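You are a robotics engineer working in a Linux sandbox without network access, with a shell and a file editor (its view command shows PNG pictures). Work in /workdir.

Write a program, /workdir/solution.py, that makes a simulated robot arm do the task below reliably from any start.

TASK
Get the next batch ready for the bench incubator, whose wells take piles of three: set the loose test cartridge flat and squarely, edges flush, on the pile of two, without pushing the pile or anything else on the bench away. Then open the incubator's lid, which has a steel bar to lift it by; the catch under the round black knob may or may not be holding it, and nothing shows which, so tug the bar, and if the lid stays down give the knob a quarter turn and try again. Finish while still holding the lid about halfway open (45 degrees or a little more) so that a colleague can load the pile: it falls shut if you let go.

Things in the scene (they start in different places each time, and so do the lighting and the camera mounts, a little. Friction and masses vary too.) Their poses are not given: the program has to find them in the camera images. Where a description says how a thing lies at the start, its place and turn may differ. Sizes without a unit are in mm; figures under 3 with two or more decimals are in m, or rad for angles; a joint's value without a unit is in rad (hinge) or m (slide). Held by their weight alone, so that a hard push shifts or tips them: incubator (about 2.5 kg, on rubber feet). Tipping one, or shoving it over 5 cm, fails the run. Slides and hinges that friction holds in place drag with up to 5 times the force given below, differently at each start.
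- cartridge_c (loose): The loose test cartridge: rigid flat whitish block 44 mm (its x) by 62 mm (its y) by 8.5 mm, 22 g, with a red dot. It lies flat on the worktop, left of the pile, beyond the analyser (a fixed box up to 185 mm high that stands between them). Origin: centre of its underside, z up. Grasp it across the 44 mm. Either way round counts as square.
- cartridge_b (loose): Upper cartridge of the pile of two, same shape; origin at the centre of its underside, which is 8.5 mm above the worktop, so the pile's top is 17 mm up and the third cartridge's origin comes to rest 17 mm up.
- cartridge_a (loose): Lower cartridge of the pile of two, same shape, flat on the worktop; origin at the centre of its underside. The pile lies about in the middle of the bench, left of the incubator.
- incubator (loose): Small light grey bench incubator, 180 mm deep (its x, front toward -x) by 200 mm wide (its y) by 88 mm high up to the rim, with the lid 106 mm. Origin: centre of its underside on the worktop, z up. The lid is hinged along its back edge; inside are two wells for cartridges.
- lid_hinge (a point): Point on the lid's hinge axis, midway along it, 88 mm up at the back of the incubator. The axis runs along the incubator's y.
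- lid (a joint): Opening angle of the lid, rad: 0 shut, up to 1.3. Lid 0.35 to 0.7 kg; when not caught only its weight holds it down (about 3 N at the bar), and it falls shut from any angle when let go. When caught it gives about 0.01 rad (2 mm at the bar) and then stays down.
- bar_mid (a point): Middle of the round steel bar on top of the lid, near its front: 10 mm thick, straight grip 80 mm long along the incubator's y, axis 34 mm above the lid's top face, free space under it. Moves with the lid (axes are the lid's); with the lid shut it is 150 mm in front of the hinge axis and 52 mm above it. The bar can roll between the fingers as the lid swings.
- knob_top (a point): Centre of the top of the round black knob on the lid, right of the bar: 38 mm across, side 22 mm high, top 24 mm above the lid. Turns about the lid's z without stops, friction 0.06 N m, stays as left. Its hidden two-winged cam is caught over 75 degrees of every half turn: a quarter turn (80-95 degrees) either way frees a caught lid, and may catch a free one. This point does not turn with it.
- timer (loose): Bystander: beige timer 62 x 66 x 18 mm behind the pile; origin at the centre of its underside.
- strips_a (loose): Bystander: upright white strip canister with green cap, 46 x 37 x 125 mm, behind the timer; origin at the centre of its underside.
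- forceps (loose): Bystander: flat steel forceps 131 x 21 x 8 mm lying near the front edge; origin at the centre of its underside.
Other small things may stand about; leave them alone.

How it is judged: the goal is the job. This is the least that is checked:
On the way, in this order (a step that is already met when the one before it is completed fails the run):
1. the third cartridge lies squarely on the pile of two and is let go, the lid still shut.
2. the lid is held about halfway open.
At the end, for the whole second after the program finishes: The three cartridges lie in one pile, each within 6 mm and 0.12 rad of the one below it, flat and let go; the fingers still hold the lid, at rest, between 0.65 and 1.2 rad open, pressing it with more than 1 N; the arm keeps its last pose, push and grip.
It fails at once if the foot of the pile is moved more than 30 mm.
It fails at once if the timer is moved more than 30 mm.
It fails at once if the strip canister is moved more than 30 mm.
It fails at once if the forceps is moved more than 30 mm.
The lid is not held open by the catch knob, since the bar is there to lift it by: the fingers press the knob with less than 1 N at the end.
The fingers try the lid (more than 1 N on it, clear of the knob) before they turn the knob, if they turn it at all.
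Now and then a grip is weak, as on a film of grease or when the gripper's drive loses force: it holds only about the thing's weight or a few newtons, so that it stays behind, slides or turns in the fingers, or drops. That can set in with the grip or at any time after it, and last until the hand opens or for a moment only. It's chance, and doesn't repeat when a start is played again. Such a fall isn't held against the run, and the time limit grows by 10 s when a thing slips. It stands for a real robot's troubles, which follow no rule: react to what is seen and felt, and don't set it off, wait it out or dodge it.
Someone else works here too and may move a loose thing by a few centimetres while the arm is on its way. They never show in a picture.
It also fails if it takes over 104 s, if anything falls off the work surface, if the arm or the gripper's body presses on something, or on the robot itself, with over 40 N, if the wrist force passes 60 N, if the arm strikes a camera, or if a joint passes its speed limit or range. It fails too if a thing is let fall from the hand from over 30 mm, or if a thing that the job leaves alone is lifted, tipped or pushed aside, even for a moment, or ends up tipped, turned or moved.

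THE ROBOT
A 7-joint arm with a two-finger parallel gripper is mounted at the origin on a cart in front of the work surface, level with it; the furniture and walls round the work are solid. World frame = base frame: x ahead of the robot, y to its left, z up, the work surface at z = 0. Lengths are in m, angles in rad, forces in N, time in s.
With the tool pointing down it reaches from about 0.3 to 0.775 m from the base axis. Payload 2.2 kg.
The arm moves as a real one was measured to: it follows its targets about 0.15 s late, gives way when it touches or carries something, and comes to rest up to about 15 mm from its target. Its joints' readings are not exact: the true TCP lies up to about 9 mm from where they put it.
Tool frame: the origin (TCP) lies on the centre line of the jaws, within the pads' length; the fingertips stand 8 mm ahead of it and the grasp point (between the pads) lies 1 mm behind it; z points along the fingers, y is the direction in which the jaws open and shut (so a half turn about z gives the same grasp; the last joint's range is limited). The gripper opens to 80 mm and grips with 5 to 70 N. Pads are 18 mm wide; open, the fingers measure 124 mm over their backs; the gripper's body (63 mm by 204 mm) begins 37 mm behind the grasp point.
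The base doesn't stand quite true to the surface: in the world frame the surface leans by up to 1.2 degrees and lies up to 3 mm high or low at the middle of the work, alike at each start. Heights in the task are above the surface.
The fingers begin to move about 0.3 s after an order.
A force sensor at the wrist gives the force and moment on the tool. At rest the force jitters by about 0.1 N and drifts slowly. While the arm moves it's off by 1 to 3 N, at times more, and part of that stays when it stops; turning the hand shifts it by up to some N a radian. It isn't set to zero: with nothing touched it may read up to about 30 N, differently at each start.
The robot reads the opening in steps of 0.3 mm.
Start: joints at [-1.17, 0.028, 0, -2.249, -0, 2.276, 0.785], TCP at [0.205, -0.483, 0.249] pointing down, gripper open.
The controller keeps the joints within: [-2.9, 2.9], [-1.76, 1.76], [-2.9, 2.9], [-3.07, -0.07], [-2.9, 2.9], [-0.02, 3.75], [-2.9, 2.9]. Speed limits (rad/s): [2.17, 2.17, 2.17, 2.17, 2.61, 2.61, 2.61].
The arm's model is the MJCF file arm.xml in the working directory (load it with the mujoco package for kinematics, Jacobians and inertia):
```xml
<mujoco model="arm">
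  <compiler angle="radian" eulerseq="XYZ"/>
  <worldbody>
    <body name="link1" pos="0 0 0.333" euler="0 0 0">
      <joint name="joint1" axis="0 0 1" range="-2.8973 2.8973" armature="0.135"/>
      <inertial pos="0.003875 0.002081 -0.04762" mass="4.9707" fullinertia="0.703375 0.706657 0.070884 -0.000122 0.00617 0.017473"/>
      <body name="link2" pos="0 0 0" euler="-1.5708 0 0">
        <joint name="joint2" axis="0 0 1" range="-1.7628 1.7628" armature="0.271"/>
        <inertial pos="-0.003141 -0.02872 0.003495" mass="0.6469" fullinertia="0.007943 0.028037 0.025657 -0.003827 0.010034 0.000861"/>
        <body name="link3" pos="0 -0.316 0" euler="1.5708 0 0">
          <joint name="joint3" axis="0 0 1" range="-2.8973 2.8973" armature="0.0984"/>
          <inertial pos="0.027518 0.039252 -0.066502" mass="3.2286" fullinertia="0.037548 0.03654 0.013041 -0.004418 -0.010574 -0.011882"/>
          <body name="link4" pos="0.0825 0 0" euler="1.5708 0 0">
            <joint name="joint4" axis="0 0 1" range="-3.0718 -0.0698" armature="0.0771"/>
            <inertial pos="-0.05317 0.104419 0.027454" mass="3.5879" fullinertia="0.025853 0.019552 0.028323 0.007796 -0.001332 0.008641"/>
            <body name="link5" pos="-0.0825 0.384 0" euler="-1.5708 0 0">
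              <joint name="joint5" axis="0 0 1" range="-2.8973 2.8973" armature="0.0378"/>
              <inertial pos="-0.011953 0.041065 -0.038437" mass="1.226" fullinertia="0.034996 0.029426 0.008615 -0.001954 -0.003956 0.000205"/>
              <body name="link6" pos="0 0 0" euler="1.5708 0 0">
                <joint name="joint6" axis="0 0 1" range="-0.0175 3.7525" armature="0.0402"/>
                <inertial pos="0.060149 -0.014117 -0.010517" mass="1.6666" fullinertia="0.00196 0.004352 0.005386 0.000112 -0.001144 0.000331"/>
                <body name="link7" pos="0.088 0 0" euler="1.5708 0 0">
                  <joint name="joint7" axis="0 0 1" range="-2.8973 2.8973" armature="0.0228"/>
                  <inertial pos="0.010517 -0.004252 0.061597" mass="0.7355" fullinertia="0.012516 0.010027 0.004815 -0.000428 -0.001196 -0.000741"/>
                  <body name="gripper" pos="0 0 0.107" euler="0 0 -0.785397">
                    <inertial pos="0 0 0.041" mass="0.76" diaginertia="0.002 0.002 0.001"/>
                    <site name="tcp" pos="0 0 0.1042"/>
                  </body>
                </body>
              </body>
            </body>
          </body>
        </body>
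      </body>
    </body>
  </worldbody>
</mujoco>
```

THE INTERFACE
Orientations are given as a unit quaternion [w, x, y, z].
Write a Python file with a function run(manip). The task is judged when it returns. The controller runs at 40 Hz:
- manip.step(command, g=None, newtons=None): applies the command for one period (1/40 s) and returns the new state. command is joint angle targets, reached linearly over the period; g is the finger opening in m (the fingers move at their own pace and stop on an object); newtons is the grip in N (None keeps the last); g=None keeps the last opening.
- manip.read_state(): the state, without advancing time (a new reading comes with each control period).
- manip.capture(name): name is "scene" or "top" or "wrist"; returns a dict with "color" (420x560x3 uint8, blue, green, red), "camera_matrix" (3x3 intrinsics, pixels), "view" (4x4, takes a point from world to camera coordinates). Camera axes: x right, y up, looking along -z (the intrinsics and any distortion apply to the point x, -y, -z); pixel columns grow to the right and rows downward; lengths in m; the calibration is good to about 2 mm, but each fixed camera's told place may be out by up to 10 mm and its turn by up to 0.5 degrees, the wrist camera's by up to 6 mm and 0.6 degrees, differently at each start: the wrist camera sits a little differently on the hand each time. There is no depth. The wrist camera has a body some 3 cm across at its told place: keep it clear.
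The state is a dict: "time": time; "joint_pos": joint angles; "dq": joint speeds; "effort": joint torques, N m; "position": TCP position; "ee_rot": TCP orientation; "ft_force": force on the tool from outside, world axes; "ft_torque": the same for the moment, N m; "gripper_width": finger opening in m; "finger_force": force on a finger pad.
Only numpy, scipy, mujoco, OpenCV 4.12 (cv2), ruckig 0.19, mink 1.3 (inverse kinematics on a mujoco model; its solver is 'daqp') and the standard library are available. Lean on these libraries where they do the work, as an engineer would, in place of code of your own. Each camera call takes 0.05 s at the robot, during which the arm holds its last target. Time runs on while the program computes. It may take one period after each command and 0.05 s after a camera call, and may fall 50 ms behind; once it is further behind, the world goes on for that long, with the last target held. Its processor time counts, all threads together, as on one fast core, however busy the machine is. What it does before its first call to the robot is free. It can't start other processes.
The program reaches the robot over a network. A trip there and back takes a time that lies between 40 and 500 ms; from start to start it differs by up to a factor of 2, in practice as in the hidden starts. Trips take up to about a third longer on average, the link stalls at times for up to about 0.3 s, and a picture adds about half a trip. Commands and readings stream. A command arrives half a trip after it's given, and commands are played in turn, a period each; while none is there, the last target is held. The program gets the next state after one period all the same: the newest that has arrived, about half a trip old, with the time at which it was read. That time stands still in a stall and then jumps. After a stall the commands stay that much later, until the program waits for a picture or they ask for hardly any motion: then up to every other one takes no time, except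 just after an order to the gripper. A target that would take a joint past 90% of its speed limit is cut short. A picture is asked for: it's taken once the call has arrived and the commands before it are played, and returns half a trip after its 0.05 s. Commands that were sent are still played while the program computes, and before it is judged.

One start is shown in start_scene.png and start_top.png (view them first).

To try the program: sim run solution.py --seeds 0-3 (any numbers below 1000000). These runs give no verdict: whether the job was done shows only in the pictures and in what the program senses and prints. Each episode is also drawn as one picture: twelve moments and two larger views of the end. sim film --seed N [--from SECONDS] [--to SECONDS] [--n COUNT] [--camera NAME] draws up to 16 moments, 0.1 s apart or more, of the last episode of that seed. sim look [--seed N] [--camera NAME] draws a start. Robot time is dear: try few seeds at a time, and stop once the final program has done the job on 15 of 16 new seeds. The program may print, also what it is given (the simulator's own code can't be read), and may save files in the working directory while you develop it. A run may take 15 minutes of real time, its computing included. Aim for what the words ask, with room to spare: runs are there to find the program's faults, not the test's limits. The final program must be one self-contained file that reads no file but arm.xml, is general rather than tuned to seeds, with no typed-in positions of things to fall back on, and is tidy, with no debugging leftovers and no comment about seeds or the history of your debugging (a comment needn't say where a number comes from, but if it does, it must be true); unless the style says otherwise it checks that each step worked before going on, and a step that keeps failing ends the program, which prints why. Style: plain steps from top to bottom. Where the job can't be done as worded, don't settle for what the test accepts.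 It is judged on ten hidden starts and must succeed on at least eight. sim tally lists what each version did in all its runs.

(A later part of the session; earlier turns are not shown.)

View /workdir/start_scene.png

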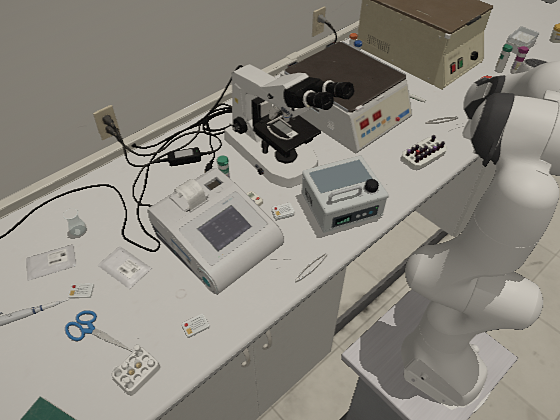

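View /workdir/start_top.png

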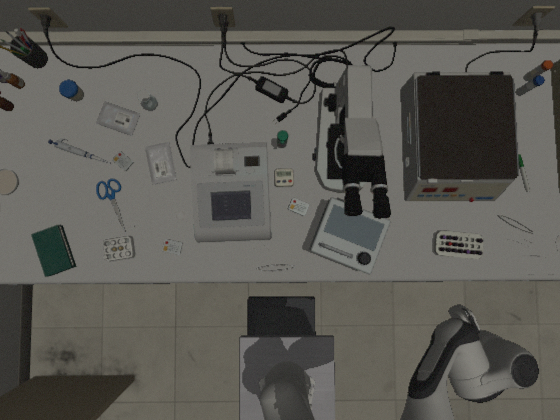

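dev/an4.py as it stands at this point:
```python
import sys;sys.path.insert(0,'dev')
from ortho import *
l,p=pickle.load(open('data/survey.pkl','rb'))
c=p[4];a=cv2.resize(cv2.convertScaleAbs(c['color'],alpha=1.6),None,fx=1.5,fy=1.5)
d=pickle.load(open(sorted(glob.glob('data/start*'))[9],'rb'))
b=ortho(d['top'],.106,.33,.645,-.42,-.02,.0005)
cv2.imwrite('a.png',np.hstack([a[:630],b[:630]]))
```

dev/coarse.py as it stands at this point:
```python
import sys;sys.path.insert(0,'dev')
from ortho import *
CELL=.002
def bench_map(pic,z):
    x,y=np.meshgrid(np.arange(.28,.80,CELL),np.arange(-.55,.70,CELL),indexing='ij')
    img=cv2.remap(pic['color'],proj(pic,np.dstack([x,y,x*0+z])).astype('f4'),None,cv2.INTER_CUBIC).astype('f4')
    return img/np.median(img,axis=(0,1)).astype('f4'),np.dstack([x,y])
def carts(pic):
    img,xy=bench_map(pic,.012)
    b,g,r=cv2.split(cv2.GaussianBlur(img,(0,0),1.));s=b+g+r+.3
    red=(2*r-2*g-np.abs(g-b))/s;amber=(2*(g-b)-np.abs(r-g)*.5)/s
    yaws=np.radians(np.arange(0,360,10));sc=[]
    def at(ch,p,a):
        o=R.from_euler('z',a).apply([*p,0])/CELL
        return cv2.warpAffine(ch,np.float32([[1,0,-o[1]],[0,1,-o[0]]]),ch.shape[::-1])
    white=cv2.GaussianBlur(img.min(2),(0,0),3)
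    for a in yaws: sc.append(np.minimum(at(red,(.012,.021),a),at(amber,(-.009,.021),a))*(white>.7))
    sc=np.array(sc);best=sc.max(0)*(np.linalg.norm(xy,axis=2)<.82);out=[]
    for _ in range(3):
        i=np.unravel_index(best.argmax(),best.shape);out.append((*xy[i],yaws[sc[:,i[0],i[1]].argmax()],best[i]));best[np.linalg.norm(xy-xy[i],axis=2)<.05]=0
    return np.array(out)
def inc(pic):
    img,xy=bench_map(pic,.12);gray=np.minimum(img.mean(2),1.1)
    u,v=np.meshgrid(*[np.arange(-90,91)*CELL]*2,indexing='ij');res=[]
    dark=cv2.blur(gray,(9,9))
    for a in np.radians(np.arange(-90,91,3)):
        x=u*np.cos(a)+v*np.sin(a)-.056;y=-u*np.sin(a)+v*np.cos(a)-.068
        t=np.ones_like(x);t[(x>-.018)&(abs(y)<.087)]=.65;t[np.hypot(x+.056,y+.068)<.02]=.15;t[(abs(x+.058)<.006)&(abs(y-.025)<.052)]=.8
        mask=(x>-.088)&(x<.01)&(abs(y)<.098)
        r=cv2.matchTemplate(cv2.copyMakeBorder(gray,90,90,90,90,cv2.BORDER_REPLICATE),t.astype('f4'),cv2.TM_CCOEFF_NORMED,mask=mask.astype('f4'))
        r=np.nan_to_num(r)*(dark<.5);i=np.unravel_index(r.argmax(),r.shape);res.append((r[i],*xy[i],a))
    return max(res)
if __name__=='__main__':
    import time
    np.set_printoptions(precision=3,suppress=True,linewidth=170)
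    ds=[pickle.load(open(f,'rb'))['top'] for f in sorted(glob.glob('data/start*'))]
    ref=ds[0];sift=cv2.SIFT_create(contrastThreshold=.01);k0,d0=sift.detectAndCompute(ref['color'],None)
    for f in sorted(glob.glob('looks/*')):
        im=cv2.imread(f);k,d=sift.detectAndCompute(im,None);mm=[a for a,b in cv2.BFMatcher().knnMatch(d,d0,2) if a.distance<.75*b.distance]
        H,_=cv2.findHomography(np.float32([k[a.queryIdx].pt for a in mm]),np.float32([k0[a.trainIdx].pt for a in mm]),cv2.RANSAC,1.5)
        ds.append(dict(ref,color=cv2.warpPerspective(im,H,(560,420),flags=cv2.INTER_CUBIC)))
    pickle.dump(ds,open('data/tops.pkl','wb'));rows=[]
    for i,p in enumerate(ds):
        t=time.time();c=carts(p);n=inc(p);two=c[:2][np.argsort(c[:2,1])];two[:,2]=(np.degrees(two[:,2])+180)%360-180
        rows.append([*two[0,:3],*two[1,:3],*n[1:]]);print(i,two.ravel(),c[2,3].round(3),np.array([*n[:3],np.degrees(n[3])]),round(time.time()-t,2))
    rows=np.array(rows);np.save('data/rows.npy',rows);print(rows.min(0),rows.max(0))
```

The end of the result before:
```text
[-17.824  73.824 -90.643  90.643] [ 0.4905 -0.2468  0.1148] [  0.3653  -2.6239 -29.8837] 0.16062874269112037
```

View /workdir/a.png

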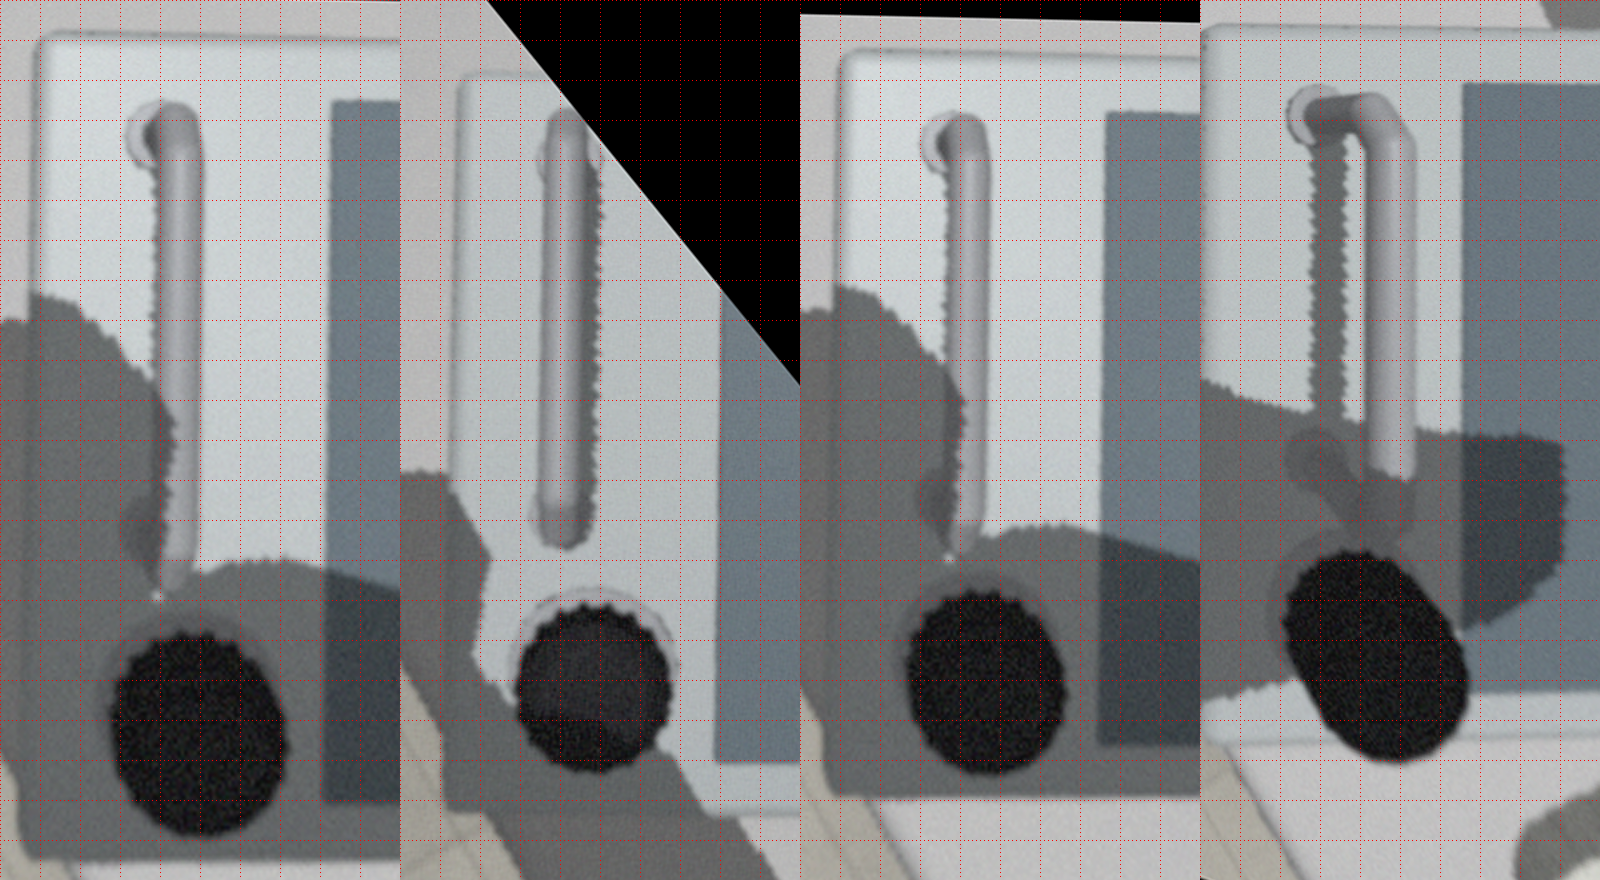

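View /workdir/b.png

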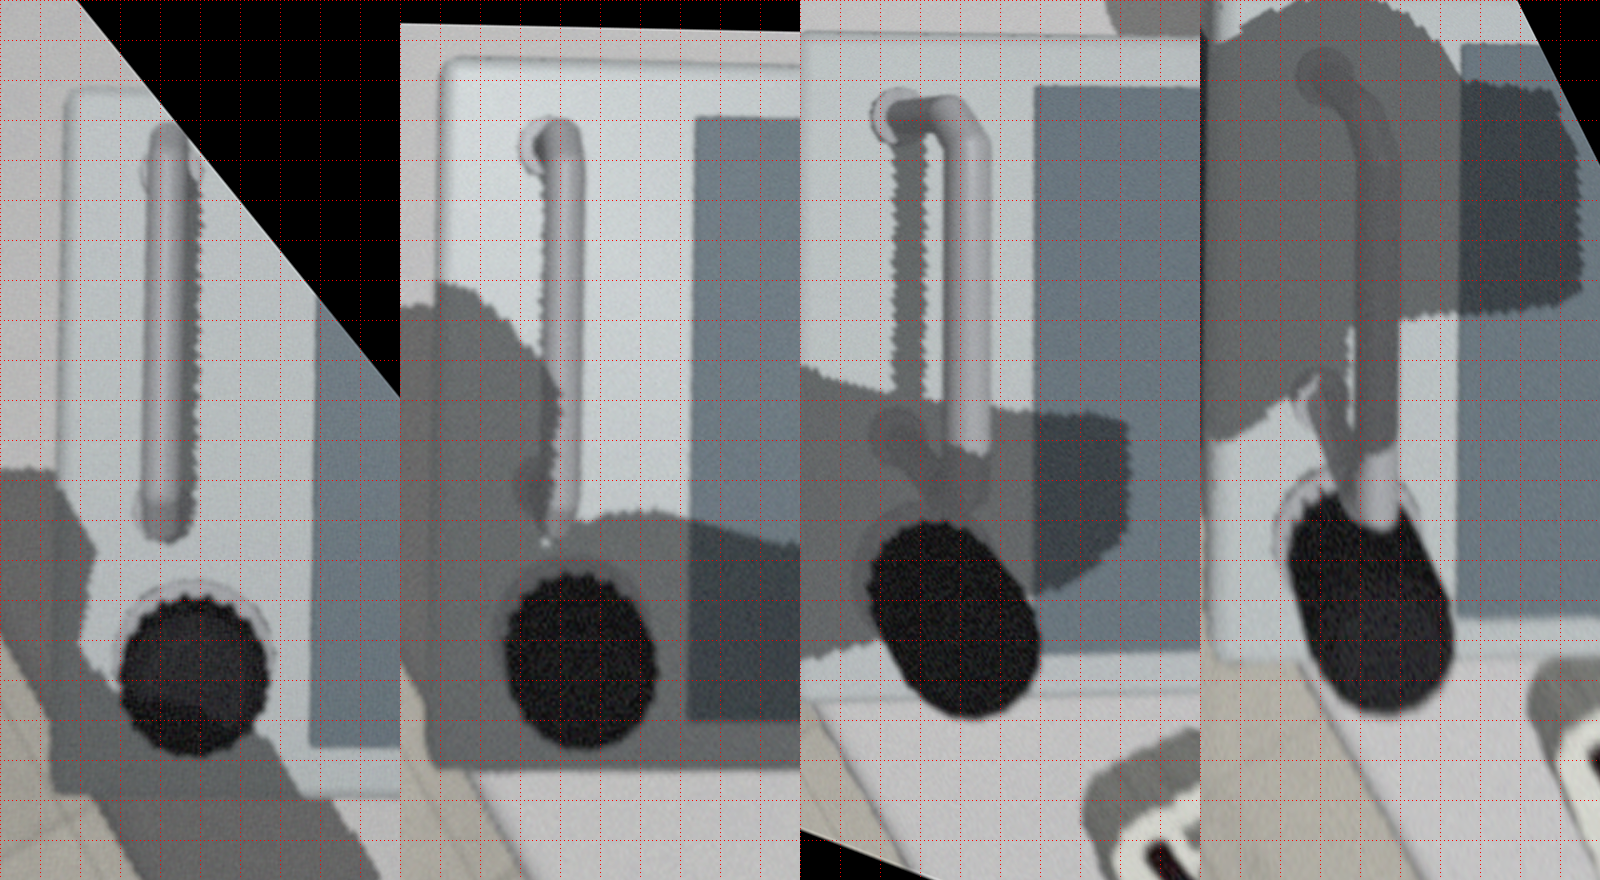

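```bash
cd /workdir; cat > solution.py <<'E'
"""Put the loose cartridge on the pile, then open the incubator's lid halfway and hold it.

The top camera gives the layout of the bench and the wrist camera the exact poses. The hand's
postures and routes are chosen against a rough solid model of what was seen.
Poses are 4x4 matrices. A cartridge's frame and the lid's lie in the middle of their top faces.
The job itself is at the end of the file, in stack_cartridge, open_lid and run.
"""
from collections import namedtuple
from itertools import product

import cv2
import mink
import mujoco
import numpy as np
import ruckig
from numpy.linalg import inv, norm
from scipy.interpolate import BSpline
from scipy.optimize import least_squares
from scipy.spatial.transform import Rotation

cv2.setNumThreads(1)

MM = 0.001
DT = 1 / 40
TRIES = 4

THICKNESS = 8.5 * MM                    # of a cartridge
LID_HEIGHT = 106 * MM
BAR = np.array([-59, 29, 34]) * MM      # these three are in the lid's frame
KNOB = np.array([-52.5, -60, 24]) * MM
HINGE = BAR + np.array([150, 0, -52]) * MM
OPEN_ANGLE = 50                         # degrees


class Failed(Exception):
    """A step cannot be done; the message says why."""


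# ---------------------------------------------------------------- poses

def pose(xyz=(0, 0, 0), **turns):
    """A shift followed by turns (degrees) about its own axes, in the order given."""
    result = np.eye(4)
    result[:3, 3] = xyz
    for axis, degrees in turns.items():
        result[:3, :3] = result[:3, :3] @ Rotation.from_euler(axis, degrees, degrees=True).as_matrix()
    return result


def poses(steps):
    """Poses from rows of (shift, rotation vector)."""
    result = np.tile(np.eye(4), (len(steps), 1, 1))
    result[:, :3, 3] = steps[:, :3]
    result[:, :3, :3] = Rotation.from_rotvec(steps[:, 3:]).as_matrix()
    return result


def apply(frame, points):
    return points @ frame[..., :3, :3].swapaxes(-1, -2) + frame[..., None, :3, 3]


def gap(a, b):
    """Shift and rotation vector that lead from pose a to pose b."""
    return b[:3, 3] - a[:3, 3], Rotation.from_matrix(b[:3, :3] @ a[:3, :3].T).as_rotvec()


def distance(a, b):
    return norm(b[:3, 3] - a[:3, 3])


def heading(frame):
    return np.degrees(np.arctan2(frame[1, 0], frame[0, 0]))


def slope(frame):
    return np.degrees(np.arccos(min(frame[2, 2], 1)))


def levelled(frame):
    """The frame laid flat, unless it slopes by more than the error of measuring it."""
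    return pose(frame[:3, 3], z=heading(frame)) if slope(frame) < 6 else frame


def raised(frame, height):
    return pose([0, 0, height]) @ frame


def backed_off(hand, length):
    return hand @ pose([0, 0, -length])


Path = namedtuple("Path", "at length")  # at(u) is the pose at the share u of the way


def route(start, goal, vias=()):
    """A path that rounds off the corners at its via points and turns evenly on the way."""
    corners = np.array([start[:3, 3], *vias, goal[:3, 3]])
    degree = min(2, len(corners) - 1)
    knots = np.r_[[0] * degree, np.linspace(0, 1, len(corners) - degree + 1), [1] * degree]
    curve = BSpline(knots, corners, degree)
    grid = np.linspace(0, 1, 400)
    covered = np.r_[0, np.cumsum(norm(np.diff(curve(grid), axis=0), axis=1) + 1e-9)]
    turn = gap(start, goal)[1]

    def at(u):
        result = pose(curve(np.interp(u * covered[-1], covered, grid)))
        result[:3, :3] = Rotation.from_rotvec(u * turn).as_matrix() @ start[:3, :3]
        return result

    return Path(at, np.hypot(covered[-1], 0.2 * norm(turn)))


# ---------------------------------------------------------------- pictures

Picture = namedtuple("Picture", "color matrix view hand")
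Marks = namedtuple("Marks", "points tangents thin")


def marks(*strokes):
    """Sample strokes given as (corners in mm, samples per side, thin). A thin stroke is a dark
    line; any other is an edge with its dark side on the left."""
    rows = [np.r_[a + share * (b - a), (b - a) / norm(b - a), thin]
            for corners, count, thin in strokes
            for a, b in zip(np.array(corners[:-1], float), np.array(corners[1:], float))
            for share in np.arange(1, count + 1) / (count + 1)]
    rows = np.array(rows)
    return Marks(rows[:, :3] * MM, rows[:, 3:6], rows[:, 6] > 0)


def rectangle(x0, x1, y0, y1, z):
    return [(x0, y0, z), (x1, y0, z), (x1, y1, z), (x0, y1, z), (x0, y0, z)]


def arc(x, y, z, radius, degrees):
    return [(x + radius * np.cos(a), y + radius * np.sin(a), z) for a in np.radians(degrees)]


RED_DOT, AMBER_PATCH = np.array([[11.3, 21, 0], [-9, 21, 0]]) * MM
CHANNELS = [(-12.4, -11.0, -10.2, -10.25, -10.95, -11.8), (-7.0, -5.85, -5.1, -5.05, -5.4, -5.9),
            (-1.45, -0.6, 0.0, 0.2, 0.15, 0.05), (4.3, 4.7, 5.1, 5.4, 5.65, 5.95)]
CARTRIDGE_MARKS = marks(
    (arc(11.3, 21, 1.3, 5.15, range(0, 361, 20)), 1, False),
    (rectangle(-17.1, -1, 15.05, 27, 0.5), 5, False),
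    *[([(x, y, 1.15) for x, y in zip(xs, range(12, -19, -6))], 2, True) for xs in CHANNELS])
LID_MARKS = marks(
    (rectangle(-18, 73, -86, 86, 0), 14, False),                    # the window
    (arc(*KNOB / MM, 19, range(230, 341, 10)), 1, False))           # the knob's far rim
PAD = np.array([(8.7, 41.5, 2.5), (8.7, 49.3, 2.5), (9.6, 48.5, -13), (-8.1, 47.7, -13), (-8.1, 41, -13)])
PAD_MARKS = marks((PAD[::-1], 6, False), (PAD * (1, -1, 1), 6, False))  # tool frame, jaws wide open


def project(picture, points):
    rays = (points @ picture.view[:3, :3].T + picture.view[:3, 3]) * (1, -1, -1) @ picture.matrix.T
    return rays[..., :2] / rays[..., 2:]


def sample(image, pixels):
    return cv2.remap(image, pixels.astype(np.float32), None, cv2.INTER_LINEAR, borderMode=cv2.BORDER_REPLICATE)


def project_marks(picture, frame, model):
    """Where the marks lie in the picture, and the directions across them, dark to light."""
    pixels = project(picture, apply(frame, model.points))
    along = project(picture, apply(frame, model.points + 0.1 * MM * model.tangents)) - pixels
    return pixels, along[..., ::-1] * (-1, 1) / norm(along, axis=-1, keepdims=True)


def contrast(image, pixels, step, thin):
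    before, on, after = (sample(image, pixels + k * step) for k in (-1, 0, 1))
    return np.where(thin, np.minimum(before, after) - on, after - before)


def brightness(picture, model):
    """The colour plane in which the model's marks are darkest."""
    return cv2.GaussianBlur(picture.color[..., 0 if model is CARTRIDGE_MARKS else 2].astype(np.float32), (0, 0), 0.6)


def search(picture, model, guess, step, **spans):
    """Try a grid of poses round the guess; return the best and its contrast.
    spans gives (reach, count) for x, y, z or yaw; step is in pixels."""
    axes = [np.linspace(-spans[k][0], spans[k][0], spans[k][1]) if k in spans else [0.0]
            for k in ("x", "y", "z", "roll", "pitch", "yaw")]
    frames = guess @ poses(np.array(np.meshgrid(*axes)).reshape(6, -1).T)
    across = project_marks(picture, guess, model)[1]
    found = contrast(np.log(brightness(picture, model) + 10), project(picture, apply(frames, model.points)),
                     step * across, model.thin)
    scores = np.clip(found, -0.1, 0.4).mean(axis=1)
    return frames[scores.argmax()], scores.max()


def fit(picture, model, guess, turn_weights):
    """Pull the marks onto the nearest edges and lines. Returns the pose, or None if too few agree.
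    turn_weights (pixels per radian) hold the turns near those of the guess."""
    image = brightness(picture, model)
    step = np.zeros(6)
    for reach in (5, 3, 2):
        pixels, across = project_marks(picture, guess @ poses(step[None])[0], model)
        offsets = np.arange(-reach, reach + 0.1, 0.2)
        width = np.where(model.thin, 1.6, 0.8)[:, None, None]
        response = contrast(image, pixels[:, None] + across[:, None] * offsets[:, None],
                            across[:, None] * width, model.thin[:, None])
        peak = response.max(axis=1, keepdims=True)
        near = abs(offsets - offsets[response.argmax(axis=1), None]) < 2
        weights = np.clip(response - 0.6 * peak, 0, None) * near + 1e-9
        hits = pixels + across * (weights @ offsets / weights.sum(axis=1))[:, None]
        seen = (peak[:, 0] > 3) & np.all((pixels > 3) & (pixels < np.array(image.shape[::-1]) - 4), axis=1)

        def misses(x):
            moved = project(picture, apply(guess @ poses(x[None])[0], model.points))
            return np.r_[((moved - hits) * across).sum(axis=1) * seen, x[3:] * turn_weights]

        result = least_squares(misses, step, loss="soft_l1", f_scale=0.3, x_scale=[MM] * 3 + [0.02] * 3,
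                               ftol=1e-4, max_nfev=25)
        step = result.x
    agreed = np.mean(seen & (abs(result.fun[:-3]) < 1))
    return guess @ poses(step[None])[0] if agreed > 0.65 else None


CELL = 2 * MM


def rectify(picture, frame, half_x, half_y):
    """The picture as a white-balanced map of the frame's xy plane, and the place of each cell."""
    x, y = np.meshgrid(np.arange(-half_x, half_x, CELL), np.arange(-half_y, half_y, CELL), indexing="ij")
    places = np.dstack([x, y, 0 * x])
    image = sample(picture.color.astype(np.float32), project(picture, apply(frame, places)))
    return image / np.median(image[::4, ::4], axis=(0, 1)), places


def peaks(score, places, count, apart):
    """The cells of the highest separate peaks, best first."""
    score = score.copy()
    for _ in range(count):
        cell = np.unravel_index(score.argmax(), score.shape)
        yield cell
        score[norm(places - places[cell], axis=2) < apart] = -np.inf


def spot_cartridges(picture, frame, half_x, half_y):
    """Rough poses of the cartridges near the frame's xy plane: a red dot beside an amber patch."""
    image, places = rectify(picture, frame, half_x, half_y)
    blue, green, red = cv2.split(cv2.GaussianBlur(image, (0, 0), 1))
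    total = blue + green + red + 0.3
    redness = (2 * (red - green) - abs(green - blue)) / total
    amberness = (2 * (green - blue) - abs(red - green) / 2) / total

    def seen_at(plane, point, yaw):
        rows, columns, _ = pose(z=yaw)[:3, :3] @ point / CELL
        return cv2.warpAffine(plane, np.float32([[1, 0, -columns], [0, 1, -rows]]), plane.shape[::-1])

    yaws = range(0, 360, 10)
    scores = np.array([np.minimum(seen_at(redness, RED_DOT, a), seen_at(amberness, AMBER_PATCH, a)) for a in yaws])
    best = scores.max(axis=0)
    best[cv2.GaussianBlur(image.min(axis=2), (0, 0), 3) < 0.5] = 0
    return [frame @ pose(places[cell], z=yaws[scores[:, cell[0], cell[1]].argmax()])
            for cell in peaks(best, places, 4, 0.035) if best[cell] > 0.12]


def see_cartridges(picture, frame, reach):
    """Exact poses of the cartridges that lie near the frame's xy plane, nearest first."""
    found = []
    for rough in spot_cartridges(picture, frame, reach, reach):
        near, _ = search(picture, CARTRIDGE_MARKS, rough, 2.5,
                         x=(4 * MM, 7), y=(4 * MM, 7), z=(9 * MM, 7), yaw=(0.12, 7))
        found.append(fit(picture, CARTRIDGE_MARKS, near, (12, 12, 0)))
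    return sorted((f for f in found if f is not None), key=lambda f: distance(f, frame))


def see_lid(picture, guess):
    near, _ = search(picture, LID_MARKS, guess, 5, x=(0.048, 25), y=(0.048, 25), yaw=(0.16, 7))
    near, _ = search(picture, LID_MARKS, near, 2.5, x=(4 * MM, 5), y=(4 * MM, 5), z=(10 * MM, 7), yaw=(0.04, 5))
    return fit(picture, LID_MARKS, near, (40, 40, 0))


def dark_shapes(picture, frame, half_x, half_y, size, is_dark, count=1):
    """Frames at the best matches of a dark shape on a light ground, drawn by is_dark(x, y)."""
    image, places = rectify(picture, frame, half_x, half_y)
    cells = round(size / CELL)
    template = np.float32(~is_dark(*np.mgrid[-cells:cells + 1, -cells:cells + 1] * CELL))
    gray = np.pad(np.minimum(image.mean(axis=2), 0.8), cells, mode="edge")
    score = -cv2.matchTemplate(gray, 0.2 + 0.6 * template, cv2.TM_SQDIFF)
    return [frame @ pose(places[cell]) for cell in peaks(score, places, count, size)]


def survey(top):
    """Rough poses of everything that matters, from the top camera's picture of the arm's reach."""
    def plane(height):
        return top, pose([0.55, 0, height]), 0.25, 0.62

    within_reach = [c for c in spot_cartridges(*plane(1.5 * THICKNESS)) if norm(c[:2, 3]) < 0.8]
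    if len(within_reach) < 2:
        raise Failed("the top camera does not show both the loose cartridge and the pile")
    pile, loose = sorted(within_reach[:2], key=lambda c: c[1, 3])
    things = {"loose": raised(loose, -THICKNESS / 2), "pile": raised(pile, THICKNESS / 2)}

    knobs = dark_shapes(*plane(LID_HEIGHT + KNOB[2] / 2), 0.028, lambda x, y: np.hypot(x, y) < 0.02, count=3)
    lids = [search(top, LID_MARKS, knob @ pose(z=yaw) @ pose(KNOB * (-1, -1, -0.5)), 1.5,
                   x=(6 * MM, 5), y=(6 * MM, 5), yaw=(0.06, 5))
            for knob in knobs if knob[1, 3] < pile[1, 3] for yaw in range(-80, 81, 8)]
    things["lid"], clearness = max(lids, key=lambda lid: lid[1], default=(None, 0))
    if clearness < 0.08:
        raise Failed("the top camera does not show the incubator")
    things["incubator"] = things["lid"]

    things["analyser"], = dark_shapes(*plane(0.1), 0.085, lambda x, y: (abs(x) < 0.046) & (abs(y) < 0.063))
    things["microscope"], = dark_shapes(*plane(0.38), 0.06, lambda x, y: (x > 0) & (abs(abs(y) - 0.035) < 0.021))

    image, places = rectify(*plane(0.12))
    blue, green, red = cv2.split(cv2.GaussianBlur(image, (0, 0), 4))
    greenness = (green - red) / (green + red + 0.3)
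    greenness[(places[..., 1] > things["analyser"][1, 3]) | (places[..., 1] < things["lid"][1, 3])] = 0
    if greenness.max() > 0.12:
        things["canister"] = plane(0.12)[1] @ pose(places[next(peaks(greenness, places, 1, 0))])
    return things


# ---------------------------------------------------------------- the solid model

def block(x0, x1, y0, y1, z0, z1):
    return list(product((x0, x1), (y0, y1), (z0, z1)))


def rod(a, b, radius):
    plane = Rotation.align_vectors(np.subtract(b, a), (0, 0, 1))[0]
    rim = plane.apply(arc(0, 0, 0, radius, range(0, 360, 30)))
    return [*(rim + a), *(rim + b)]


# Convex hulls, in mm. The analyser's frame is at its screen, the microscope's between the ends
# of its eyepieces and the canister's at its cap.
ARM_SOLIDS = {
    "gripper": [block(-32, 32, -102, 102, 5, 66), block(58, 92, -40, -6, 2, 36),
                block(-11, 11, -30, 30, 66, 105)],                                  # body, camera, fingers
    "link7": [rod((0, 0, 50), (0, 0, 112), 45), rod((42, 42, 70), (42, 42, 105), 32)],
    "link6": [rod((88, -50, 0), (88, 82, 0), 46), rod((0, 0, -45), (0, 0, 56), 50)],
    "link5": [rod((0, 0, -260), (0, 30, -100), 58), rod((0, 85, -160), (0, 85, 50), 45)]}
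BENCH_SOLIDS = {
    "analyser": [[(x, y, z) for x, top in ((-112, -10), (205, 70)) for y in (-127, 127) for z in (-100, top)],
                 block(95, 205, -50, 60, 0, 85)],
    "microscope": [rod((0, 35, 8), (95, 35, -28), 23), rod((0, -35, 8), (95, -35, -28), 23),    # eyepieces
                   block(90, 400, -55, 55, -85, 0), block(130, 400, -80, 75, -250, -205),       # head, stage
                   block(150, 400, -100, 100, -380, -325) + block(108, 150, -50, 50, -380, -325)],
    "canister": [rod((0, 0, -120), (0, 0, 5), 23)],
    "incubator": [block(-90, 90, -100, 100, -106, -18)],
    "lid": [block(-90, 90, -100, 100, -18, 0), rod(KNOB / MM * (1, 1, 0), KNOB / MM, 19),
            block(-64, -54, -26, 84, 0, 39)]}
MARGIN = 25 * MM


class World:
    """Kinematics of the arm, and how near it comes to the things on the bench."""

    def __init__(self):
        spec = mujoco.MjSpec.from_file("arm.xml")
        for name in BENCH_SOLIDS:
            spec.worldbody.add_body(name=name, mocap=True, pos=(0, 0, -5))
        for name, hulls in (ARM_SOLIDS | BENCH_SOLIDS).items():
            for i, corners in enumerate(hulls):
                spec.add_mesh(name=f"{name}{i}", uservert=np.ravel(corners) * MM)
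                spec.body(name).add_geom(name=f"{name}{i}", type=mujoco.mjtGeom.mjGEOM_MESH, meshname=f"{name}{i}",
                                         contype=name in ARM_SOLIDS, conaffinity=name in BENCH_SOLIDS,
                                         margin=MARGIN * (name in ARM_SOLIDS))
        spec.option.disableflags |= mujoco.mjtDisableBit.mjDSBL_MULTICCD
        self.model = spec.compile()
        self.config = mink.Configuration(self.model)
        self.tcp_task = mink.FrameTask("tcp", "site", 1.0, 1.0, lm_damping=0.1)
        self.elbow_task = mink.PostureTask(self.model, [0, 0, 0.01, 0, 0, 0, 0])
        self.elbow_task.set_target(np.zeros(7))
        self.limits = [mink.ConfigurationLimit(self.model, min_distance_from_limits=0.08)]
        self.grasp_pair = {self.model.geom("gripper2").id, self.model.geom("lid2").id}

    def put(self, name, frame):
        index = self.model.body(name).mocapid[0]
        self.config.data.mocap_pos[index] = frame[:3, 3]
        self.config.data.mocap_quat[index] = Rotation.from_matrix(frame[:3, :3]).as_quat(scalar_first=True)

    def ik(self, hand, q, rounds=2):
        self.config.update(q)
        self.tcp_task.set_target(mink.SE3.from_matrix(hand))
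        for _ in range(rounds):
            speed = mink.solve_ik(self.config, [self.tcp_task, self.elbow_task], 1.0, "daqp", 1e-6, limits=self.limits)
            self.config.integrate_inplace(speed, 1.0)
        return self.config.q

    def crowding(self, hand, q, rounds=6, grasping=False):
        """Joint angles for the pose, and a cost: 0 with room all round, 1 at a touch, more beyond."""
        q = self.ik(hand, q, rounds)
        mujoco.mj_collision(self.model, self.config.data)
        contacts = [c for c in self.config.data.contact if not (grasping and set(c.geom) == self.grasp_pair)]
        unreached = max(norm(self.tcp_task.compute_error(self.config)) - 5 * MM, 0) / MM
        return q, unreached + sum((1 - c.dist / MARGIN) ** 2 for c in contacts)

    def path_crowding(self, path, q):
        worst = 0
        for u in np.linspace(0, 1, int(path.length / 0.035) + 3)[1:]:
            q, cost = self.crowding(path.at(u), q, rounds=2)
            worst = max(worst, cost)
        return worst


def cheapest(options, cost):
    """The option of least cost. Options are (dislike, value); cost(value) is never negative."""
    best, least = None, np.inf
    for dislike, value in sorted(options, key=lambda option: option[0]):
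        if dislike >= least:
            break
        total = dislike + cost(value)
        if total < least:
            best, least = value, total
    return best


# ---------------------------------------------------------------- the robot

class Robot:
    """Moves the arm and takes pictures. The arm acts as springs, at its joints and at its flange,
    that pull against dry friction; the targets are sent ahead by what that friction takes."""

    JOINT_SPRINGS = np.diag([40.0, 30, 50, 25, 35, 25, 10])
    FLANGE_SPRINGS = np.array([750.0, 750, 750, 15, 15, 15])
    FRICTION = np.array([0.55, 0.9, 0.4, 0.75, 0.2, 0.82, 0.45])

    def __init__(self, manip):
        self.world = World()
        self.manip = manip
        self.state = manip.read_state()
        self.q = self.state["joint_pos"].copy()
        self.target = self.hand
        self.sense = np.zeros(7)        # the way each joint last moved, -1 to 1
        self.trim = np.zeros(7)         # steady torque errors, learnt in settle
        self.opening, self.grip = 0.08, 20.0
        self.told_mount = self.mount = None

    @property
    def hand(self):
        result = pose(self.state["position"])
        result[:3, :3] = Rotation.from_quat(self.state["ee_rot"], scalar_first=True).as_matrix()
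        return result

    @property
    def width(self):
        return self.state["gripper_width"]

    def stiffness(self):
        self.world.config.update(self.q)
        jacobian = self.world.config.get_frame_jacobian("gripper", "body")
        return self.JOINT_SPRINGS + jacobian.T * self.FLANGE_SPRINGS @ jacobian

    def tick(self):
        lead = np.linalg.solve(self.stiffness(), self.trim + self.FRICTION * self.sense)
        self.state = self.manip.step(self.q + lead, self.opening, self.grip)

    def wait(self, seconds):
        for _ in range(round(seconds / DT)):
            self.tick()

    def force(self):
        """The wrist force, averaged over a moment."""
        readings = []
        for _ in range(5):
            self.tick()
            readings.append(self.state["ft_force"])
        return np.mean(readings, axis=0)

    def follow(self, path, speed, until=lambda: False):
        """Run along the path. Returns True if until() cut it short."""
        ask = ruckig.InputParameter(1)
        ask.target_position, ask.max_velocity = [path.length], [speed]
        ask.max_acceleration, ask.max_jerk = [0.6], [3.0]
        profile = ruckig.Trajectory(1)
        ruckig.Ruckig(1).calculate(ask, profile)
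        for t in np.arange(DT, profile.duration + DT, DT):
            self.target = path.at(profile.at_time(t)[0][0] / path.length)
            step = self.world.ik(self.target, self.q) - self.q
            step /= max(1, abs(step).max() / (1.6 * DT))
            self.sense = np.clip(self.sense + step / 0.001, -1, 1)
            self.q = self.q + step
            self.tick()
            if until():
                return True
        return False

    def move(self, goal, speed=0.2, until=lambda: False):
        return self.follow(route(self.target, goal), speed, until)

    def travel(self, goal, lane=None, speed=0.3, until=lambda: False):
        """Go to the goal by the lowest clear route: straight, or along a lane at a given x."""
        (x0, y0, z0), (x1, y1, z1) = self.target[:3, 3], goal[:3, 3]
        options = [] if lane else [(0, route(self.target, goal))]
        for x, z in product([lane] if lane else [min(x0, x1), 0.38], (0.08, 0.11, 0.14, 0.18, 0.23)):
            vias = [(x0, y0, max(z, z0)), (min(x, x0), y0, z), (x, (y0 + y1) / 2, z), (min(x, x1), y1, z),
                    (x1, y1, max(z, z1))]
            path = route(self.target, goal, vias)
            options.append((0.2 * path.length + z, path))
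        path = cheapest(options, lambda p: self.world.path_crowding(p, self.q))
        return self.follow(path, speed, until)

    def touch_down(self, goal, speed=0.012):
        """Move slowly to the goal. Returns True if something bore up against the hand before it."""
        rest = self.force()[2]

        def touched():
            return self.state["ft_force"][2] - rest > 1.5

        stopped = self.move(goal, speed, touched)
        self.wait(0.35)
        return stopped or touched()

    def settle(self, tolerance=0.5 * MM):
        """Bring the measured pose to the target. Returns a picture taken at rest there."""
        for corrections_left in (3, 2, 1, 0):
            picture = self.look(0.45)
            shift, turn = gap(self.hand, self.target)
            if not corrections_left or (norm(shift) < tolerance and norm(turn) < 12 * tolerance):
                break
            error = self.q - self.state["joint_pos"]
            self.trim += self.stiffness() @ error
            self.sense = np.where(abs(error) > 0.0007, np.sign(error), self.sense)
        if norm(shift) > 6 * MM:
            raise Failed("something keeps the arm from its target")
        return picture

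    def jaws(self, opening):
        """Open or shut the fingers and wait until they stand still. Returns their width."""
        self.opening = opening
        self.wait(0.6)
        for _ in range(10):
            before = self.width
            self.wait(0.15)
            if abs(self.width - before) < 0.4 * MM and (abs(self.width - opening) < 2 * MM
                                                        or self.state["finger_force"] > 1):
                break
        return self.width

    def capture(self, camera):
        shot = self.manip.capture(camera)
        self.state = self.manip.read_state()
        return Picture(shot["color"], shot["camera_matrix"], shot["view"], self.hand)

    def calibrate(self):
        """Find how the wrist camera really sits on the hand from where it sees the open pads."""
        picture = self.capture("wrist")
        self.told_mount = inv(picture.view @ picture.hand)
        mount = self.told_mount @ pose(x=0.7)       # it looks a little further out than it is told to
        picture = picture._replace(view=inv(mount))
        near, _ = search(picture, PAD_MARKS, np.eye(4), 3, x=(9 * MM, 19), y=(8 * MM, 17), z=(9 * MM, 13))
        pads = fit(picture, PAD_MARKS, near, (1e4, 1e4, 100))
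        if pads is None:
            raise Failed("the wrist camera does not show the finger pads")
        self.mount = inv(pads) @ mount

    def look(self, pause=0.35):
        self.wait(pause)
        picture = self.capture("wrist")
        hand = inv(self.told_mount @ picture.view)
        return picture._replace(view=inv(hand @ self.mount), hand=hand)

    def viewpoint(self, thing, posture, depths, drop=lambda depth: -0.1 * depth):
        """A clear pose near the posture from which the wrist camera shows the thing, drop(depth)
        below the middle of its picture. Near depths and small changes of posture come first."""
        options = []
        for depth, aside, tilt, lean in product(depths, (0, 0.25), (0, 15, 30), (0, -15)):
            hand = posture @ pose(x=-tilt, y=lean)
            in_hand = apply(self.mount, np.array([[aside * depth, -drop(depth), -depth]]))[0]
            hand[:3, 3] = thing[:3, 3] - hand[:3, :3] @ in_hand
            if hand[2, 3] > thing[2, 3] + 0.035:
                options.append((depth + 0.2 * aside + (tilt - lean) / 300, hand))
        return cheapest(options, lambda hand: self.world.crowding(hand, self.q)[1])


# ---------------------------------------------------------------- the cartridge

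def facing_front(cartridge):
    """The cartridge's frame, given a half turn if its x would point back at the robot."""
    return cartridge @ pose(z=180) if cartridge[0, 0] < 0 else cartridge


def choose_grasp(robot, loose, pile):
    """The hand's pose in the cartridge's frame that has most room at both ends of the carry."""
    options = []
    for lean, shift in product((0, 10, -10, 20, -20, 28), (0, 8 * MM, -8 * MM, 15 * MM, -15 * MM)):
        lowest_corner = 8 * MM * np.cos(np.radians(lean)) + 9 * MM * abs(np.sin(np.radians(lean)))
        grasp = pose([0, shift, 1.5 * MM - THICKNESS + lowest_corner], z=90, x=180, y=lean)
        options.append(((lean / 50) ** 2 + 12 * abs(shift), grasp))

    def cost(grasp):
        hands = loose @ grasp, raised(pile @ grasp, THICKNESS), raised(pile @ grasp, 0.04)
        return sum(robot.world.crowding(hand, robot.q)[1] for hand in hands)

    return cheapest(options, cost)


def find_loose(robot, guess, pile):
    """Look for the loose cartridge round the guess, from further off if need be."""
    for depths in ((0.21, 0.25), (0.32, 0.36)):
        robot.travel(robot.viewpoint(guess, pose(z=90 + np.clip(heading(guess), -45, 45), x=180), depths))
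        for found in see_cartridges(robot.look(), guess, 0.6 * depths[0]):
            if distance(found, pile) > 0.025 or found[2, 3] > pile[2, 3] + THICKNESS / 2:
                return facing_front(levelled(found))
    raise Failed("the loose cartridge is nowhere to be seen")


def see_held(picture, expected):
    """The cartridge's pose in the hand, or None if it is not near the expected one."""
    for found in see_cartridges(picture, picture.hand @ expected, 0.06):
        change = facing_front(inv(picture.hand @ expected) @ found)
        if abs(change[0, 3]) < 4 * MM and abs(change[1, 3]) < 15 * MM and abs(change[2, 3]) < 8 * MM:
            return expected @ levelled(change)
    return None


def pick_up(robot, loose, grasp):
    """Grip and lift the cartridge. Returns its pose in the hand, or None with the hand open."""
    robot.opening = 0.064
    robot.move(raised(loose @ grasp, 0.03))
    found = see_cartridges(robot.settle(1.5 * MM), loose, 0.07)
    if not found or distance(found[0], loose) > 0.01:
        return None
    hand = facing_front(levelled(found[0])) @ grasp
    robot.move(raised(hand, 0.011))
    robot.settle(0.8 * MM)
    if robot.touch_down(hand, 0.02):
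        robot.move(raised(robot.hand, 1.5 * MM))
        robot.wait(0.3)
    hand = robot.target
    if abs(robot.jaws(0) - 0.044) < 3 * MM:
        robot.move(raised(hand, 0.02), 0.08)
        held = see_held(robot.look(), inv(grasp))
        if held is not None and robot.width > 0.04:
            slid = grasp @ held
            if slid[2, 3] > -3 * MM and slope(slid) < 6:
                return held
        if robot.width > 0.04:
            robot.touch_down(hand, 0.02)
        else:
            robot.move(raised(hand, 0.03))
    robot.jaws(0.064)
    robot.move(raised(hand, 0.04))
    return None


def set_down(robot, hand):
    """Lower the held cartridge until it bears, near the given pose of the hand, and let go."""
    robot.touch_down(raised(hand, -1.5 * MM), 0.009) or robot.touch_down(raised(hand, -6 * MM), 0.006)
    robot.jaws(0.056)
    robot.move(raised(robot.target, 0.025), 0.1)


def pile_viewpoint(robot, pile, held):
    """A pose from which the whole pile shows beyond the near end of the held cartridge."""
    ends = apply(inv(robot.mount) @ held, np.array([[0, 0.031, 0], [0, 0.031, -THICKNESS]]))
    end = min(ends[:, 1] / ends[:, 2])
    return robot.viewpoint(pile, pile @ inv(held), (0.15, 0.17, 0.2, 0.24), lambda depth: end * depth - 0.038)


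def stack_cartridge(robot, things):
    """Step 1: set the loose cartridge squarely on the pile."""
    loose, pile = facing_front(things["loose"]), facing_front(things["pile"])
    lane = things["analyser"][0, 3] - 0.175     # over bare worktop, where a fallen cartridge can be fetched
    grasp = choose_grasp(robot, loose, pile)

    def dropped():
        return robot.width < 0.035

    for attempt in range(TRIES + 1):
        # Pick it up.
        loose = find_loose(robot, loose, pile)
        if attempt:
            grasp = choose_grasp(robot, loose, pile)
        held = pick_up(robot, loose, grasp)
        if held is None:
            print("the cartridge moved or did not come up well; trying again")
            continue

        # Carry it over and look at the pile, again if that is not where it was thought to be.
        for _ in range(TRIES):
            far = distance(robot.target, pile) > 0.25
            viewpoint = pile_viewpoint(robot, pile, held)
            if robot.travel(viewpoint, lane if far else None, 0.22, dropped):
                break
            picture = robot.look()
            in_hand = picture.hand @ held
            found = [c for c in see_cartridges(picture, pile, 0.1) if c[2, 3] < in_hand[2, 3] - 0.015]
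            if not found:
                pile = pile @ pose([0, -0.025, 0])     # it may be hidden behind the held cartridge
                continue
            expected, pile = pile, facing_front(levelled(found[0]))
            if distance(expected, pile) < 0.02:
                break
        else:
            raise Failed("the pile is nowhere to be seen")

        # Line it up just above the pile, by where it now sits in the hand.
        seat = raised(pile, THICKNESS)
        for height in (0.025, 0.008, 0.008):
            if dropped() or held is None:
                break
            robot.move(raised(seat @ inv(held), height), 0.12, dropped)
            before, held = held, see_held(robot.settle() if height < 0.01 else robot.look(0.1), held)
            if height < 0.01 and held is not None and distance(before, held) < 0.6 * MM:
                break
        if dropped():
            print("the cartridge slipped out of the fingers; fetching it")
            loose = facing_front(pose([*robot.hand[:2, 3], loose[2, 3]]))
            robot.move(raised(robot.target, 0.02))
            robot.jaws(0.064)
            continue
        if held is None:
            print("the cartridge turned in the fingers; putting it down to grip it afresh")
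            robot.move(raised(robot.target, 0.03))
            robot.travel(raised(loose @ grasp, 0.05), lane, 0.22)
            robot.touch_down(raised(loose @ grasp, 0.005), 0.02)
            set_down(robot, loose @ grasp)
            continue

        # Set it down, and check it from where the pile was measured.
        set_down(robot, seat @ inv(held))
        robot.move(viewpoint)
        found = see_cartridges(robot.look(), seat, 0.1)
        if found:
            error = facing_front(inv(seat) @ found[0])
            print(f"cartridge on the pile: off by {np.round(error[:3, 3] / MM, 1)} mm, {heading(error):.1f} degrees")
            if (norm(error[:2, 3]) < 2.5 * MM and abs(error[2, 3]) < 4 * MM
                    and abs(heading(error)) < 2.5 and slope(error) < 6):
                return
        loose = seat
    raise Failed("the cartridge could not be set squarely on the pile")


# ---------------------------------------------------------------- the lid

def swung(lid, degrees):
    return lid @ pose(HINGE, y=degrees) @ pose(-HINGE)


def bar_hand(lid, grasp, degrees):
    """The hand's pose with the lid open so far. It keeps its posture and lets the bar roll."""
    hand = lid @ grasp
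    hand[:3, 3] += (swung(lid, degrees) @ grasp)[:3, 3] - (lid @ grasp)[:3, 3]
    return hand


def lid_angle(robot, lid, grasp):
    """How far open the lid is, in degrees, going by the hand that holds its bar."""
    (x0, _, z0), (x1, _, z1) = grasp[:3, 3] - HINGE, (inv(lid) @ robot.hand)[:3, 3] - HINGE
    return np.degrees(np.arctan2(z1, -x1) - np.arctan2(z0, -x0))


def swing(robot, lid, grasp, start, end, speed, until=lambda: False):
    length = norm(BAR - HINGE) * np.radians(abs(end - start))
    return robot.follow(Path(lambda u: bar_hand(lid, grasp, start + u * (end - start)), length), speed, until)


def choose_bar_grasp(robot, lid):
    """The hand's pose in the lid's frame that stays clear while the lid opens."""
    options = [(((tilt - 20) / 60) ** 2 + (lean / 70) ** 2 + 4 * abs(shift),
                pose(BAR + (0, shift, 0), z=90, x=180 - tilt, y=lean) @ pose([0, 0, 2 * MM]))
               for tilt, lean, shift in product((0, 10, 20, 28, 35), (0, -15, -28, -38), (0, 0.02))]

    def cost(grasp):
        total = robot.world.crowding(backed_off(lid @ grasp, 0.045), robot.q, grasping=True)[1]
        for degrees in (OPEN_ANGLE + 2, 0.7 * OPEN_ANGLE, 0):
            robot.world.put("lid", swung(lid, degrees))
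            total += robot.world.crowding(bar_hand(lid, grasp, degrees), robot.world.config.q, 4, grasping=True)[1]
        return total

    return cheapest(options, cost)


def find_lid(robot, guess):
    for _ in range(TRIES):
        robot.travel(robot.viewpoint(guess @ pose([-0.01, 0, 0]), guess @ pose(z=90, x=165), (0.25, 0.28)))
        lid = see_lid(robot.look(), guess)
        if lid is not None and slope(lid) < 6:
            lid = levelled(lid)
            robot.world.put("lid", lid)
            robot.world.put("incubator", lid)
            return lid
        guess = guess @ pose([-0.01, 0.01, 0])
    raise Failed("the wrist camera does not show the shut lid")


def tug(robot, lid, grasp):
    """Grip the bar and pull gently. Returns "free", "caught" or "slipped"."""
    robot.opening = 0.036
    robot.travel(backed_off(lid @ grasp, 0.045))
    robot.move(lid @ grasp, 0.1)
    robot.settle(1.2 * MM)
    rest = robot.force()
    if abs(robot.jaws(0) - 0.01) > 3 * MM:
        return "slipped"
    opening_way = lid[:3, :3] @ np.cross((0, 1, 0), BAR - HINGE) / norm(BAR - HINGE)
    shut = lid_angle(robot, lid, grasp)

    def held_down():
        return (rest - robot.state["ft_force"]) @ opening_way > 7.5

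    def risen():
        return lid_angle(robot, lid, grasp) - shut > 2.5

    swing(robot, lid, grasp, 0, 10, 0.009, lambda: held_down() or risen())
    robot.wait(0.3)
    if robot.width < 6 * MM:
        return "slipped"
    return "free" if risen() else "caught"


def lift_lid(robot, lid, grasp):
    """Swing the lid open and hold it. Returns whether the fingers still have the bar."""
    def lost():
        return not 8.5 * MM < robot.width < 13 * MM

    aim = OPEN_ANGLE
    start = min(np.arange(0, 12, 0.1), key=lambda a: distance(bar_hand(lid, grasp, a), robot.target))
    if swing(robot, lid, grasp, start, aim, 0.06, lost):
        return False
    for _ in range(3):
        robot.wait(0.8)
        short = OPEN_ANGLE - lid_angle(robot, lid, grasp)
        if lost() or abs(short) < 2:
            break
        swing(robot, lid, grasp, aim, aim + short, 0.03, lost)
        aim += short
    robot.wait(0.5)
    return not lost() and 46 < lid_angle(robot, lid, grasp) < 58


def leave_bar(robot, lid, grasp):
    """Let go of the bar and draw back, having lowered the lid if it is still held."""
    if robot.width > 6 * MM:
        angle = lid_angle(robot, lid, grasp)
        if angle > 5:
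            swing(robot, lid, grasp, angle, 0, 0.06)
        robot.move(lid @ grasp, 0.04)
    robot.jaws(0.036)
    robot.move(backed_off(robot.target, 0.045))


def turn_knob(robot, lid):
    """Give the knob a quarter turn, through the angles at which the fingers miss the bar."""
    start, end = (lid @ pose(KNOB - (0, 0, 9 * MM), z=90 + turn, x=180) for turn in (-35, 54))
    robot.opening = 0.056
    robot.travel(raised(start, 0.04))
    robot.move(start, 0.1)
    robot.settle(1 * MM)
    robot.grip = 30.0
    if abs(robot.jaws(0) - 0.038) < 4 * MM:
        robot.move(end, 0.25)
        robot.wait(0.3)
    else:
        print("the fingers missed the knob")
    robot.grip = 20.0
    robot.jaws(0.056)
    robot.move(raised(robot.target, 0.04))


def open_lid(robot, things):
    """Step 2: tug the bar, free the catch if it holds, and keep the lid halfway open."""
    lid = find_lid(robot, things["lid"])
    grasp = choose_bar_grasp(robot, lid)
    for _ in range(TRIES + 2):
        outcome = tug(robot, lid, grasp)
        if outcome == "free" and lift_lid(robot, lid, grasp):
            print(f"holding the lid at {lid_angle(robot, lid, grasp):.0f} degrees")
            return
        leave_bar(robot, lid, grasp)
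        if outcome == "caught":
            print("the lid is caught; turning the knob")
            turn_knob(robot, lid)
        else:
            print("the bar slipped out of the fingers; trying again")
            lid = find_lid(robot, lid)
    raise Failed("the lid could not be opened")


def run(manip):
    robot = Robot(manip)
    try:
        robot.calibrate()
        things = survey(robot.capture("top"))
        for name in things.keys() & BENCH_SOLIDS.keys():
            robot.world.put(name, things[name])
        stack_cartridge(robot, things)
        open_lid(robot, things)
    except Failed as reason:
        print("stopped:", reason)
E
cat > dev/off1.py <<'E'
import sys,pickle,glob,time;sys.path.insert(0,'.')
from solution import *
np.set_printoptions(precision=3,suppress=True,linewidth=200)
ds=[pickle.load(open(f,'rb')) for f in sorted(glob.glob('data/start*'))]
class Fake:
    def __init__(s,d): s.d=d
    def read_state(s): return s.d['state']
    def capture(s,n): return s.d[n]
if __name__=='__main__':
  for d in ds:
    r=Robot(Fake(d));t=time.process_time()
    try: r.calibrate();g=gap(r.told_mount,r.mount);print(g[0]*1000,np.degrees(g[1]),time.process_time()-t)
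    except Failed as e: print(e)
  out=[]
  for i,p in enumerate(pickle.load(open('data/tops.pkl','rb'))):
    t=time.process_time()
    try: th=survey(Picture(p['color'],p['camera_matrix'],p['view'],None))
    except Failed as e: print(i,e);continue
    out.append((i,th));print(i,*[(k[:4],*v[:2,3].round(3).tolist(),round(heading(v))) for k,v in th.items() if k!='incubator'],round(time.process_time()-t,2))
  pickle.dump(out,open('data/things.pkl','wb'))
E
python3 dev/off1.py
```

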